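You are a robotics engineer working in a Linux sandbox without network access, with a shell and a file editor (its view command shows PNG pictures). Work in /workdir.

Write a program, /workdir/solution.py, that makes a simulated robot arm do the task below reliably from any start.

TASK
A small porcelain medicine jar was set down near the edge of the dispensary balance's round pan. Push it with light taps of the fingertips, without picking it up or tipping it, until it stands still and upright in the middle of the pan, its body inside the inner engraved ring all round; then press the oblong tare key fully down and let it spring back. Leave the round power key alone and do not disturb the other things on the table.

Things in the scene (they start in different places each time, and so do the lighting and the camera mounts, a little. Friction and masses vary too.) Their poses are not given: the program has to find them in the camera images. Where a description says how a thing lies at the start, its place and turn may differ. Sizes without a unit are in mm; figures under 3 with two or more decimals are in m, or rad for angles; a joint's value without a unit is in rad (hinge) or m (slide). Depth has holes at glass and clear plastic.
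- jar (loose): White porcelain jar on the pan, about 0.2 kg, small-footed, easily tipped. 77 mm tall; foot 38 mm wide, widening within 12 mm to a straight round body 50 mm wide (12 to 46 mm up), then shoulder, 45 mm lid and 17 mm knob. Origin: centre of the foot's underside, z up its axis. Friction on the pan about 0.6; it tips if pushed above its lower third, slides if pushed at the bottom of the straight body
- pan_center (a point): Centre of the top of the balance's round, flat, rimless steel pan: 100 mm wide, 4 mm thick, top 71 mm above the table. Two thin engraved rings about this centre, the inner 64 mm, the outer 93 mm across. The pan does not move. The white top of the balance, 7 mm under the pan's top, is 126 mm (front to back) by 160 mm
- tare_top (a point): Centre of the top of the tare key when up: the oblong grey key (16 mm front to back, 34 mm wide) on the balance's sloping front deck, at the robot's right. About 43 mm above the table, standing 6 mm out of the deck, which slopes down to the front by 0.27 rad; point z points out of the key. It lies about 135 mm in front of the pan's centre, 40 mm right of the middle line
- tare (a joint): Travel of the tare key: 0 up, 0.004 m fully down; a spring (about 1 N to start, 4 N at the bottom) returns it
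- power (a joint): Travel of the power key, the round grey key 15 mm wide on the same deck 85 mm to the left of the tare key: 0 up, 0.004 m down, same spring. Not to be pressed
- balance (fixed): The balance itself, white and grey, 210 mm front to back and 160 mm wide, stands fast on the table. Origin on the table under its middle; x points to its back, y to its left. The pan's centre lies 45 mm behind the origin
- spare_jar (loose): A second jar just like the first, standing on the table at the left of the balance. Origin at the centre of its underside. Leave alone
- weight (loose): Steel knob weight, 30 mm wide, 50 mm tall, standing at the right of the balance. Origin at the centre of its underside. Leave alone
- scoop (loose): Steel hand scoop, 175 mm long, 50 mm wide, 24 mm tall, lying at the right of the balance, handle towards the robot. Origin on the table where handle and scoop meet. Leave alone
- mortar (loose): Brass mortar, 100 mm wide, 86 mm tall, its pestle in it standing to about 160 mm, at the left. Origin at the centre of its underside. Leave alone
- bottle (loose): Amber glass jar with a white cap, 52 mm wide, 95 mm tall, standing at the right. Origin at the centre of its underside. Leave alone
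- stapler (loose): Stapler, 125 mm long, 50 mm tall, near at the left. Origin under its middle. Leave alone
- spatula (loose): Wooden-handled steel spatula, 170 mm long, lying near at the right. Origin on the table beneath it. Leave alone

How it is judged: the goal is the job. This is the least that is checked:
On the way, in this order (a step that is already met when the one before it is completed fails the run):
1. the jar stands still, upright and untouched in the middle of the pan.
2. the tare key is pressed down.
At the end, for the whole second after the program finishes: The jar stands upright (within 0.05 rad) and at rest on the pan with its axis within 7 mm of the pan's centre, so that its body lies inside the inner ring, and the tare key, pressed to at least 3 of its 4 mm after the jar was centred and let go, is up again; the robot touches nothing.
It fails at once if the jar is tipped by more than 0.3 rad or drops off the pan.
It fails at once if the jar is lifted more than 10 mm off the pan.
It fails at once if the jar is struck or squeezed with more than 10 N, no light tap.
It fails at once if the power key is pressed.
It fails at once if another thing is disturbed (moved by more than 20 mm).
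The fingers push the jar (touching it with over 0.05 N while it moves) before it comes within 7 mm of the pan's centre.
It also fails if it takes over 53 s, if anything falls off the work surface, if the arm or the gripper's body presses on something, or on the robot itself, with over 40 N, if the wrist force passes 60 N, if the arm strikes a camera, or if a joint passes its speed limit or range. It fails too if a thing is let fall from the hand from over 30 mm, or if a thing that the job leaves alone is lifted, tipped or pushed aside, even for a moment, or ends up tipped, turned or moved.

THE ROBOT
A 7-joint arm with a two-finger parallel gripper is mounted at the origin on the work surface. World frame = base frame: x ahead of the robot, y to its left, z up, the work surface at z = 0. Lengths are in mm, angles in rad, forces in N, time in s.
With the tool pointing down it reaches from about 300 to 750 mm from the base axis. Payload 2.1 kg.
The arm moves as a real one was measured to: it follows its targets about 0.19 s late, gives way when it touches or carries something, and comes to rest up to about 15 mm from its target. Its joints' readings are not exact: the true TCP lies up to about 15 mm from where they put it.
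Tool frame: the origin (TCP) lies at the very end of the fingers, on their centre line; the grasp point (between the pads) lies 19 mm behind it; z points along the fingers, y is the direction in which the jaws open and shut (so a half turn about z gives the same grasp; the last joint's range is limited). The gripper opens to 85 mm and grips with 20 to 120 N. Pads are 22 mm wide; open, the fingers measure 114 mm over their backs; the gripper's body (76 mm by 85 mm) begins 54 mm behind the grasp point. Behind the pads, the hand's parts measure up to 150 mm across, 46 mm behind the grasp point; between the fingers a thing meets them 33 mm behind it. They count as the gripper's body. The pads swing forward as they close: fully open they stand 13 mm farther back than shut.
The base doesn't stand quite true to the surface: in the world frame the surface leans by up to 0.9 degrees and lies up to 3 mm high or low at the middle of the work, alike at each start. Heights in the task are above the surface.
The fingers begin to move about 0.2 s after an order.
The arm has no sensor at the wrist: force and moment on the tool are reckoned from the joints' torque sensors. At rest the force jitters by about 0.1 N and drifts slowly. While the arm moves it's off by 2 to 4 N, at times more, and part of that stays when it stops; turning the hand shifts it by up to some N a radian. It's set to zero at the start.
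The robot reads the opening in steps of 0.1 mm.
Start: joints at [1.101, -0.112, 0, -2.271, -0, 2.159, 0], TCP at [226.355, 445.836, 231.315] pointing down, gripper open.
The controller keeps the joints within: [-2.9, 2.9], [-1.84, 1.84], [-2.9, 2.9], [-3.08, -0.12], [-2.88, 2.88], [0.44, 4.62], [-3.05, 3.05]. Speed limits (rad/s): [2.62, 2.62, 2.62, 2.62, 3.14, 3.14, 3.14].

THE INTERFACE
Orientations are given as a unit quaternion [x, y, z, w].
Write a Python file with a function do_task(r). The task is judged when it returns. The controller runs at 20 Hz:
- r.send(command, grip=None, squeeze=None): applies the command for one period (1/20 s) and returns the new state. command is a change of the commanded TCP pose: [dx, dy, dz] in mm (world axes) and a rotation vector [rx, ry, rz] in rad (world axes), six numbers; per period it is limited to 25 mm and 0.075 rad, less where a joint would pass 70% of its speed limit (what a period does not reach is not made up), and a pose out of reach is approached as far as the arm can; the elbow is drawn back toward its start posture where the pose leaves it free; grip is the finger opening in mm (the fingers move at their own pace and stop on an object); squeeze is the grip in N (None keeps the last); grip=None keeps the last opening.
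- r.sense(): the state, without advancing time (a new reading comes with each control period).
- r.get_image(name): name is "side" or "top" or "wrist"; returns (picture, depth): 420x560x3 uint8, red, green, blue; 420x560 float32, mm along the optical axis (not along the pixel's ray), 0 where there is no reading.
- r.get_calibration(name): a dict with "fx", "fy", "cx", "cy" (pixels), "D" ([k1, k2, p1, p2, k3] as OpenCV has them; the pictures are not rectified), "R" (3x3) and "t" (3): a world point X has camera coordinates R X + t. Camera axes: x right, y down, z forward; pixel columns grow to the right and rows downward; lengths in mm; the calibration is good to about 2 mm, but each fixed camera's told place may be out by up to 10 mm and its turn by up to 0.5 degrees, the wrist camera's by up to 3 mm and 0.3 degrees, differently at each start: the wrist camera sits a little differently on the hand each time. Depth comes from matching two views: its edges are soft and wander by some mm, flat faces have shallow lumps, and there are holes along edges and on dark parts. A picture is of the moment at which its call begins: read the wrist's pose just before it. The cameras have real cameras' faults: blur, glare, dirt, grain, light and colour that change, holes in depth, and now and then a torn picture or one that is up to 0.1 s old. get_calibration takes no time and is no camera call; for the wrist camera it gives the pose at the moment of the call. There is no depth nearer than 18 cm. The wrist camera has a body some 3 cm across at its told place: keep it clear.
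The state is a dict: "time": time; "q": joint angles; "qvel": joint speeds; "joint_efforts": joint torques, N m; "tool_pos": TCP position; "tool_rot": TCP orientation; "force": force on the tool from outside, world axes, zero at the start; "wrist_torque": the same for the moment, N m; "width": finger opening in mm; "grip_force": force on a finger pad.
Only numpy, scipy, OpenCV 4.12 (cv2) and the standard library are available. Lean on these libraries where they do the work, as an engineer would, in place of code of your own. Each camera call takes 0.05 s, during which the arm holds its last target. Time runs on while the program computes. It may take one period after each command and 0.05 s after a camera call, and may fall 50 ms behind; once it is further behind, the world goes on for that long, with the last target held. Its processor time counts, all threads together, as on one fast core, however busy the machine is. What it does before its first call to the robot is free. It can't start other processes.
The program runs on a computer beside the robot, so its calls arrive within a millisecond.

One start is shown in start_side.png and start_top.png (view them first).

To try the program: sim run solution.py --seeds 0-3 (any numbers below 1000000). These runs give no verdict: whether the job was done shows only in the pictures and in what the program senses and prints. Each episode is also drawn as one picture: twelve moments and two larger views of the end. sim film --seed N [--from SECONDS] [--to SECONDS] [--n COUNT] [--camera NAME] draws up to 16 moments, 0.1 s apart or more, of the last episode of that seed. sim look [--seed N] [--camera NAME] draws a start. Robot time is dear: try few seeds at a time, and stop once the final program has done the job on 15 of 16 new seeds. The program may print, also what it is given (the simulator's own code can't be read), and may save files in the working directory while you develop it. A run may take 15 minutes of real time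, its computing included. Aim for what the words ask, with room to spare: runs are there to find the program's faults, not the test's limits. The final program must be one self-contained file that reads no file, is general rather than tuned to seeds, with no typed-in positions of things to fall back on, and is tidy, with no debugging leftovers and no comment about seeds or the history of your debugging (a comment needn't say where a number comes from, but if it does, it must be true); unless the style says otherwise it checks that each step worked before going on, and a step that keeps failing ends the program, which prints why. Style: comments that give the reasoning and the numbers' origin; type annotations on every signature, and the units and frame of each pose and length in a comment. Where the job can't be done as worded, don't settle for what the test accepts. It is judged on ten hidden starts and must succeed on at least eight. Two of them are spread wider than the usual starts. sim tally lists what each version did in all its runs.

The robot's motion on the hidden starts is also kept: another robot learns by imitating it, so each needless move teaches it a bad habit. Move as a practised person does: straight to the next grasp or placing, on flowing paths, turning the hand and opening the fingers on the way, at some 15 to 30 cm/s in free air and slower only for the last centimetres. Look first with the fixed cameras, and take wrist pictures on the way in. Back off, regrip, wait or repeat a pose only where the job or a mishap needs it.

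View /workdir/start_side.png

View /workdir/start_top.png

```bash
cd /workdir; ls -la; sim --help; sim run --help; sim look --help; nproc; python3 -c "import matplotlib"
```

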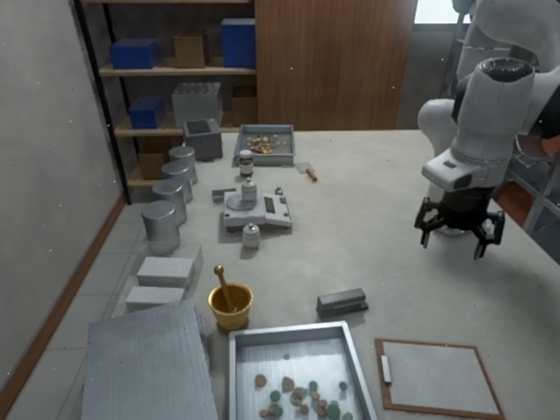

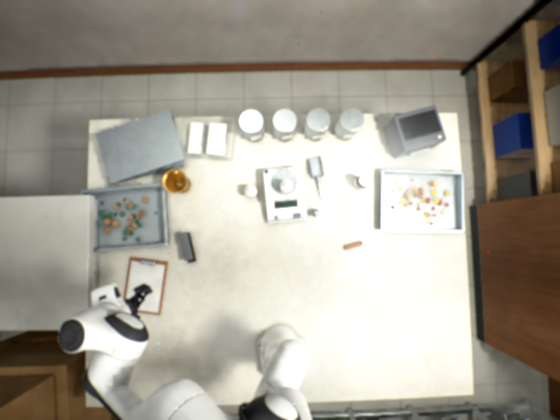

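```text
total 508
drwxr-xr-x  3 agent agent   4096 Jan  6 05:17 .
drwxr-xr-x 23 root  root    4096 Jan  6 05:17 ..
drwxr-xr-x  2 agent agent   4096 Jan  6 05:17 pics
-rw-r--r--  1 agent agent 253409 Jan  1  1970 start_side.png
-rw-r--r--  1 agent agent 250714 Jan  1  1970 start_top.png
usage: sim [-h] {run,look,film,tally} ...

positional arguments:
  {run,look,film,tally}

options:
  -h, --help            show this help message and exit
usage: sim run [-h] [--seeds SEEDS] [--film] program

positional arguments:
  program

options:
  -h, --help     show this help message and exit
  --seeds SEEDS
  --film
usage: sim look [-h] [--seed SEED] [--camera CAMERA]

options:
  -h, --help       show this help message and exit
  --seed SEED
  --camera CAMERA
4
Traceback (most recent call last):
  File "<string>", line 1, in <module>
    import matplotlib
ModuleNotFoundError: No module named 'matplotlib'
```

```bash
cd /workdir; mkdir -p data; cat > probe0.py <<'E'
import numpy as np, pickle, time
def do_task(r):
    out={'s':r.sense()}
    print(out['s'])
    for n in ['top','side','wrist']:
        c=r.get_calibration(n); im,d=r.get_image(n)
        out[n]=(im,d,c); print(n,c)
    out['top2']=r.get_image('top')
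    import os
    k=0
    pickle.dump(out,open('data/p0_%d.pkl'%(int(abs(out['top'][1].sum()))%100000),'wb'))
E
sim run probe0.py --seeds 0-3; ls data pics; sim look --seed 0 --camera wrist
```

```text
seed 0: ran (1.5 s)
  peaks (forces smoothed over 0.04 s; joint_speed as a share of its limit): {'wrist_N': 0.04, 'joint_speed': 0.0}
  printed:
    {'time': 0.0, 'q': array([ 1.10099187e+00, -1.12150731e-01, -3.66882624e-05, -2.27017085e+00,
           -2.36537235e-07,  2.15918416e+00,  1.56236922e-05]), 'qvel': array([-0.00235136, -0.00121286, -0.00198551, -0.00012884,  0.00107319,
            0.00343523,  0.00034399]), 'joint_efforts': array([-1.59154925e-01, -2.66161309e+01, -2.66654206e-01,  2.26957675e+01,
            6.61966054e-01,  2.33546693e+00, -1.03356858e-03]), 'tool_pos': array([226.51906047, 446.11016827, 231.87426425]), 'tool_rot': array([ 8.52278642e-01,  5.23087734e-01,  4.95018336e-04, -3.06122483e-04]), 'force': array([0., 0., 0.]), 'wrist_torque': array([-0.00302423, -0.00195618, -0.00454892]), 'grip_force': 0.0, 'width': 85.36500000000001}
    top {'fx': 292.5, 'fy': 292.5, 'cx': 281.25, 'cy': 214.75, 'D': array([-0.0298,  0.    ,  0.    ,  0.    ,  0.    ]), 'R': array([[-0.01018074, -0.99994436,  0.00276059],
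           [-0.99776073,  0.00997592, -0.06613625],
           [ 0.06610503, -0.00342772, -0.99780678]]), 't': array([  -6.1702519 ,  541.60151152, 1179.13102747])}
    side {'fx': 373.12333333333333, 'fy': 373.12333333333333, 'cx': 279.5, 'cy': 209.5, 'D': array([-0.05,  0.06,  0.  ,  0.  ,  0.  ]), 'R': array([[-0.99916869,  0.03061147,  0.02692321],
           [-0.00664054,  0.52938896, -0.84835325],
           [-0.04022219, -0.84782679, -0.5287456 ]]), 't': array([ 535.3553448 ,   65.54751739, 1193.17602757])}
    wrist {'fx': 381.19374999999997, 'fy': 380.71250000000003, 'cx': 281.60875000000004, 'cy': 210.9, 'D': array([-5.357e-02,  5.939e-02, -7.800e-04, -1.000e-05, -2.017e-02]), 'R': array([[-8.91544867e-01,  4.52932142e-01,  4.74037840e-04],
           [ 4.36558083e-01,  8.59034605e-01,  2.67351058e-01],
           [ 1.20684672e-01,  2.38562408e-01, -9.63599080e-01]]), 't': array([  23.62525346, -517.74627827,  244.91384039])}
seed 1: ran (1.5 s)
  peaks (forces smoothed over 0.04 s; joint_speed as a share of its limit): {'wrist_N': 0.04, 'joint_speed': 0.0}
  printed:
    {'time': 0.0, 'q': array([ 1.10100180e+00, -1.12141626e-01, -5.05433542e-05, -2.27018074e+00,
            2.56994810e-06,  2.15921044e+00, -4.01335050e-06]), 'qvel': array([-0.00201428, -0.00035679,  0.00241235,  0.0018653 ,  0.00136254,
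            0.00168552,  0.00100439]), 'joint_efforts': array([-1.57071747e-01, -2.66006301e+01, -2.59202393e-01,  2.27142195e+01,
            6.75773994e-01,  2.34142033e+00, -1.27626986e-03]), 'tool_pos': array([226.52118715, 446.11160991, 231.86754315]), 'tool_rot': array([ 8.52274914e-01,  5.23093804e-01,  4.97109803e-04, -3.09677638e-04]), 'force': array([0., 0., 0.]), 'wrist_torque': array([ 0.00448892, -0.01027043,  0.00303861]), 'grip_force': 0.0, 'width': 85.36500000000001}
    top {'fx': 292.5, 'fy': 292.5, 'cx': 281.25, 'cy': 214.75, 'D': array([-0.0298,  0.    ,  0.    ,  0.    ,  0.    ]), 'R': array([[-0.02002563, -0.99979144, -0.00400626],
           [-0.99688418,  0.02027286, -0.07622955],
           [ 0.07629487,  0.00246723, -0.99708225]]), 't': array([  18.30796352,  532.37416475, 1193.22754265])}
    side {'fx': 373.12333333333333, 'fy': 373.12333333333333, 'cx': 279.5, 'cy': 209.5, 'D': array([-0.05,  0.06,  0.  ,  0.  ,  0.  ]), 'R': array([[-0.99819558,  0.05904129, -0.01094096],
           [ 0.04076838,  0.53260204, -0.84538335],
           [-0.04408534, -0.84430397, -0.53404802]]), 't': array([ 532.04583657,   37.98809604, 1215.30889513])}
    wrist {'fx': 381.19374999999997, 'fy': 380.71250000000003, 'cx': 281.60875000000004, 'cy': 210.9, 'D': array([-5.357e-02,  5.939e-02, -7.800e-04, -1.000e-05, -2.017e-02]), 'R': array([[-8.91544867e-01,  4.52932142e-01,  4.74037840e-04],
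           [ 4.36558083e-01,  8.59034605e-01,  2.67351058e-01],
           [ 1.20684672e-01,  2.38562408e-01, -9.63599080e-01]]), 't': array([  23.62528651, -517.74651027,  244.91477017])}
seed 2: ran (1.5 s)
  peaks (forces smoothed over 0.04 s; joint_speed as a share of its limit): {'wrist_N': 0.04, 'joint_speed': 0.0}
  printed:
    {'time': 0.0, 'q': array([ 1.10101518e+00, -1.12141286e-01, -4.41536327e-05, -2.27017177e+00,
           -8.23897770e-06,  2.15921841e+00,  2.60766153e-06]), 'qvel': array([ 0.00139068,  0.00056291,  0.00130495, -0.00180934,  0.00107798,
            0.00050935,  0.00029185]), 'joint_efforts': array([-1.59434566e-01, -2.66148581e+01, -2.82369606e-01,  2.26955984e+01,
            6.66212671e-01,  2.33651895e+00, -1.78001648e-02]), 'tool_pos': array([226.51694846, 446.12049493, 231.87214351]), 'tool_rot': array([ 8.52269916e-01,  5.23101938e-01,  5.06716199e-04, -3.09886493e-04]), 'force': array([0., 0., 0.]), 'wrist_torque': array([ 0.00113052,  0.00589799, -0.00321226]), 'grip_force': 0.0, 'width': 85.36500000000001}
    top {'fx': 292.5, 'fy': 292.5, 'cx': 281.25, 'cy': 214.75, 'D': array([-0.0298,  0.    ,  0.    ,  0.    ,  0.    ]), 'R': array([[ 0.01410506, -0.999573  ,  0.02559044],
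           [-0.99720009, -0.01594203, -0.07306046],
           [ 0.07343723, -0.02448827, -0.99699915]]), 't': array([ -18.54217787,  544.68367971, 1203.40993159])}
    side {'fx': 373.12333333333333, 'fy': 373.12333333333333, 'cx': 279.5, 'cy': 209.5, 'D': array([-0.05,  0.06,  0.  ,  0.  ,  0.  ]), 'R': array([[-0.99976832,  0.02013266,  0.00761426],
           [ 0.00455832,  0.54376139, -0.83922748],
           [-0.02103622, -0.83899835, -0.54372719]]), 't': array([ 555.35914737,   59.38417389, 1220.89890859])}
    wrist {'fx': 381.19374999999997, 'fy': 380.71250000000003, 'cx': 281.60875000000004, 'cy': 210.9, 'D': array([-5.357e-02,  5.939e-02, -7.800e-04, -1.000e-05, -2.017e-02]), 'R': array([[-8.91544867e-01,  4.52932142e-01,  4.74037840e-04],
           [ 4.36558083e-01,  8.59034605e-01,  2.67351058e-01],
           [ 1.20684672e-01,  2.38562408e-01, -9.63599080e-01]]), 't': array([  23.62092804, -517.74886227,  244.91746595])}
seed 3: ran (1.5 s)
  peaks (forces smoothed over 0.04 s; joint_speed as a share of its limit): {'wrist_N': 0.04, 'joint_speed': 0.0}
  printed:
    {'time': 0.0, 'q': array([ 1.10100554e+00, -1.12143074e-01, -5.40765452e-05, -2.27017290e+00,
            1.59412607e-05,  2.15920521e+00,  5.74041614e-06]), 'qvel': array([ 1.87447893e-04,  1.01785347e-03, -5.31357172e-04, -1.27263437e-03,
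           -3.87954771e-05, -1.46673059e-03, -8.75388868e-06]), 'joint_efforts': array([-1.43697185e-01, -2.66082387e+01, -2.74276794e-01,  2.26814422e+01,
            6.65809678e-01,  2.34551602e+00,  1.95881923e-03]), 'tool_pos': array([226.51975942, 446.11458187, 231.87135922]), 'tool_rot': array([ 8.52279345e-01,  5.23086583e-01,  4.95818879e-04, -3.15648556e-04]), 'force': array([0., 0., 0.]), 'wrist_torque': array([-0.00298757, -0.00415326, -0.00635106]), 'grip_force': 0.0, 'width': 85.36500000000001}
    top {'fx': 292.5, 'fy': 292.5, 'cx': 281.25, 'cy': 214.75, 'D': array([-0.0298,  0.    ,  0.    ,  0.    ,  0.    ]), 'R': array([[ 0.02351767, -0.99970535, -0.00601044],
           [-0.99886631, -0.02324818, -0.04154059],
           [ 0.04138862,  0.00698057, -0.99911874]]), 't': array([-4.75325915e-01,  5.18663882e+02,  1.21959838e+03])}
    side {'fx': 373.12333333333333, 'fy': 373.12333333333333, 'cx': 279.5, 'cy': 209.5, 'D': array([-0.05,  0.06,  0.  ,  0.  ,  0.  ]), 'R': array([[-0.99935138,  0.03364331,  0.01284317],
           [ 0.00578689,  0.50203877, -0.86482575],
           [-0.03554337, -0.86419049, -0.50190783]]), 't': array([ 520.53434827,   84.18516374, 1212.67980927])}
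    wrist {'fx': 381.19374999999997, 'fy': 380.71250000000003, 'cx': 281.60875000000004, 'cy': 210.9, 'D': array([-5.357e-02,  5.939e-02, -7.800e-04, -1.000e-05, -2.017e-02]), 'R': array([[-8.91544867e-01,  4.52932142e-01,  4.74037840e-04],
           [ 4.36558083e-01,  8.59034605e-01,  2.67351058e-01],
           [ 1.20684672e-01,  2.38562408e-01, -9.63599080e-01]]), 't': array([  23.62372565, -517.74690073,  244.91400151])}
4 run
data:
p0_59648.pkl
p0_65216.pkl
p0_67328.pkl
p0_8000.pkl

pics:
picture: /workdir/pics/look_1.png
```

```bash
cd /workdir; cat > v0.py <<'E'
import numpy as np, pickle, glob, cv2, os
rows=[]
for f in sorted(glob.glob('data/p0*'),key=os.path.getmtime):
    o=pickle.load(open(f,'rb')); row=[]
    for n,(u0,v0) in (('top',(225,135)),('side',(195,150))):
        im,d,c=o[n]
        K=np.array([[c['fx'],0,c['cx']],[0,c['fy'],c['cy']],[0,0,1]])
        uv=np.stack(np.meshgrid(np.arange(560.),np.arange(420.)),-1).reshape(-1,1,2)
        xy=cv2.undistortPoints(uv,K,c['D']).reshape(420,560,2)
        P=(np.dstack([xy*d[...,None],d])-c['t'])@c['R']
        h=cv2.applyColorMap(np.clip((P[...,2]+10)*255/170,0,255).astype(np.uint8),cv2.COLORMAP_TURBO); h[d==0]=0
        for a in (im[...,::-1],h): row.append(cv2.resize(a[v0:v0+110,u0:u0+120],None,fx=3.5,fy=3.5,interpolation=cv2.INTER_NEAREST))
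    rows.append(np.hstack(row))
cv2.imwrite('pics/a.png',np.vstack(rows))
E
python3 v0.py
```

View /workdir/pics/a.png

View /workdir/pics/look_1.png

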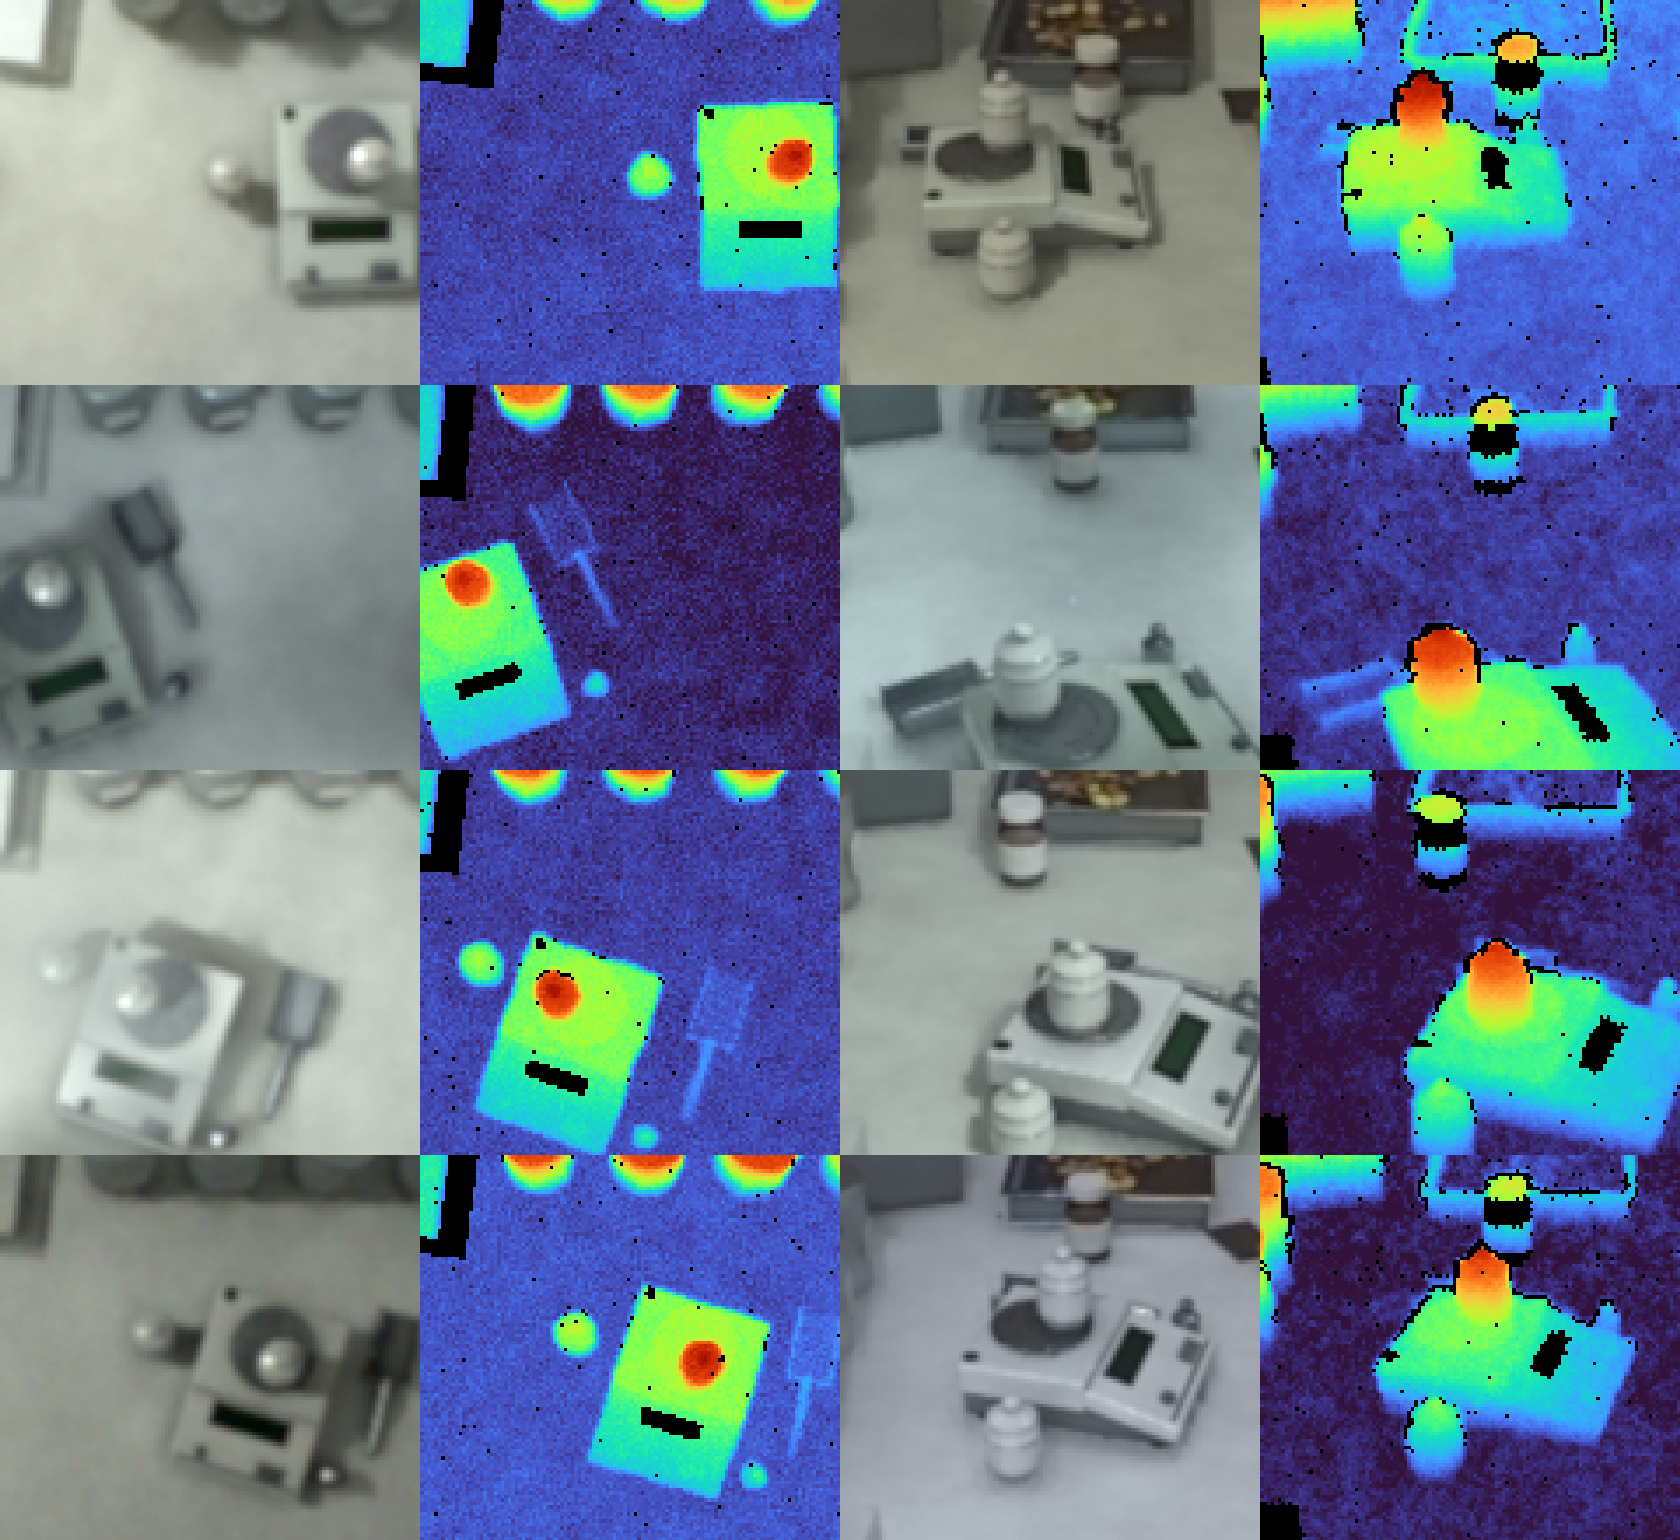

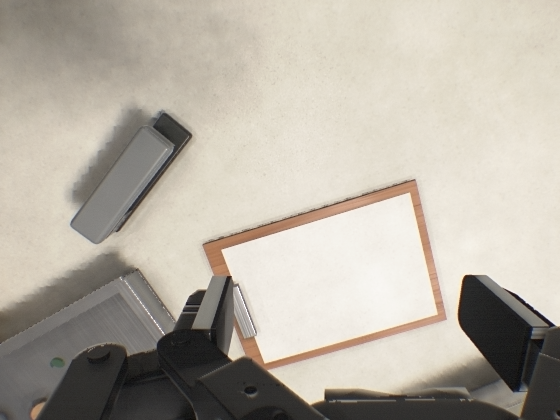

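```bash
cd /workdir; cat > lib0.py <<'E'
import numpy as np, cv2
from scipy.spatial.transform import Rotation as Rot
from scipy.optimize import least_squares
def Kof(c): return np.array([[c['fx'],0,c['cx']],[0,c['fy'],c['cy']],[0,0,1]])
def cloud(d,c):
    uv=np.stack(np.meshgrid(np.arange(560.),np.arange(420.)),-1).reshape(-1,1,2)
    xy=cv2.undistortPoints(uv,Kof(c),c['D']).reshape(420,560,2)
    return (np.dstack([xy*d[...,None],d])-c['t'])@c['R']
def coarse(d,c):
    P=cloud(d,c); ok=d>0
    reg=ok&(P[...,0]>250)&(P[...,0]<850)&(abs(P[...,1])<450)
    Q=P[reg&(abs(P[...,2])<30)]; A=np.c_[Q[:,:2],np.ones(len(Q))]; m=np.ones(len(Q),bool)
    for tol in (12,6,4):
        p=np.linalg.lstsq(A[m],Q[m,2],rcond=None)[0]; m=abs(A@p-Q[:,2])<tol
    h=P[...,2]-P[...,:2]@p[:2]-p[2]
    mk=(reg&(h>22)&(h<170)).astype(np.uint8)
    mk=cv2.morphologyEx(mk,cv2.MORPH_CLOSE,np.ones((2,2),np.uint8))
    n,lab=cv2.connectedComponents(mk)
    for i in range(1,n):
        s=(lab==i)&ok&(h>22)
        if s.sum()<1200: continue
        (cx,cy),(w,l),a=cv2.minAreaRect(P[s][:,:2].astype(np.float32))
        if abs(max(w,l)-210)<25 and abs(min(w,l)-160)<25:
            a=np.radians(a)+(np.pi/2 if l>w else 0); ex=np.array([np.cos(a),np.sin(a)])
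            if ex[0]<0: ex=-ex
            pan=np.array([cx,cy])+45*ex
            jar=P[s&(h>120)][:,:2].mean(0)
            return pan,jar,np.arctan2(ex[1],ex[0]),p,(w,l)
DH=[(0,333,0),(0,0,-np.pi/2),(0,316,np.pi/2),(82.5,0,np.pi/2),(-82.5,384,-np.pi/2),(0,0,np.pi/2),(88,0,np.pi/2)]
def fk(q):
    T=np.eye(4)
    for (a,d,al),t in zip(DH,q):
        ca,sa,ct,st=np.cos(al),np.sin(al),np.cos(t),np.sin(t)
        T=T@np.array([[ct,-st,0,a],[st*ca,ct*ca,-sa,-d*sa],[st*sa,ct*sa,ca,d*ca],[0,0,0,1]])
    return T
E
cat > t0.py <<'E'
from lib0 import *
import pickle,glob,os
for f in sorted(glob.glob('data/p0*'),key=os.path.getmtime):
    o=pickle.load(open(f,'rb')); r=coarse(*o['top'][1:]); print(r, np.linalg.norm(r[1]-r[0]))
s=o['s'];T=fk(s['q']);R=Rot.from_quat(s['tool_rot']).as_matrix()
print(T[:3,:3].T@(s['tool_pos']-T[:3,3]), T[:3,:3].T@R)
c=o['wrist'][2];print(R.T@(-c['R'].T@c['t']-s['tool_pos']), R.T@c['R'].T)
E
python3 t0.py
```

```text
(array([ 662.31176329, -161.63783031]), array([ 649.76198752, -173.67873532]), np.float64(0.0851635889910979), array([-7.51746508e-03, -7.10196932e-03,  7.26472217e+00]), (210.70993041992188, 166.69992065429688)) 17.39195979130431
(array([594.62171765, 184.60310821]), array([618.17732126, 170.12407664]), np.float64(0.3224575088680981), array([-0.00900551,  0.006599  ,  0.85718365]), (211.04043579101562, 162.37237548828125)) 27.649752562004842
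(array([590.4883178 ,  27.12839167]), array([595.73125753,  54.25347758]), np.float64(-0.33046220544606275), array([-8.39583118e-03,  6.67435946e-04,  7.18213414e+00]), (158.20005798339844, 218.96975708007812)) 27.627137069308365
(array([637.72013403, -96.93517027]), array([618.15738693, -96.25039865]), np.float64(-0.2853069775832246), array([-2.06545374e-03,  6.81875198e-04,  7.55457903e+00]), (160.89837646484375, 215.25210571289062)) 19.574728261106852
[ 3.42513131e-14 -7.03726169e-13  2.80400000e+02] [[ 1.00000000e+00  1.30762440e-16  3.96469812e-17]
 [-1.92619655e-16  1.00000000e+00 -1.79917574e-15]
 [ 1.41917235e-17  1.86042440e-15  1.00000000e+00]]
[ -66.74595448   23.89569331 -142.61895395] [[ 2.28988039e-04  9.63916047e-01  2.66206315e-01]
 [-9.99999861e-01  3.47354449e-04 -3.97558263e-04]
 [-4.75680737e-04 -2.66206187e-01  9.63915992e-01]]
```

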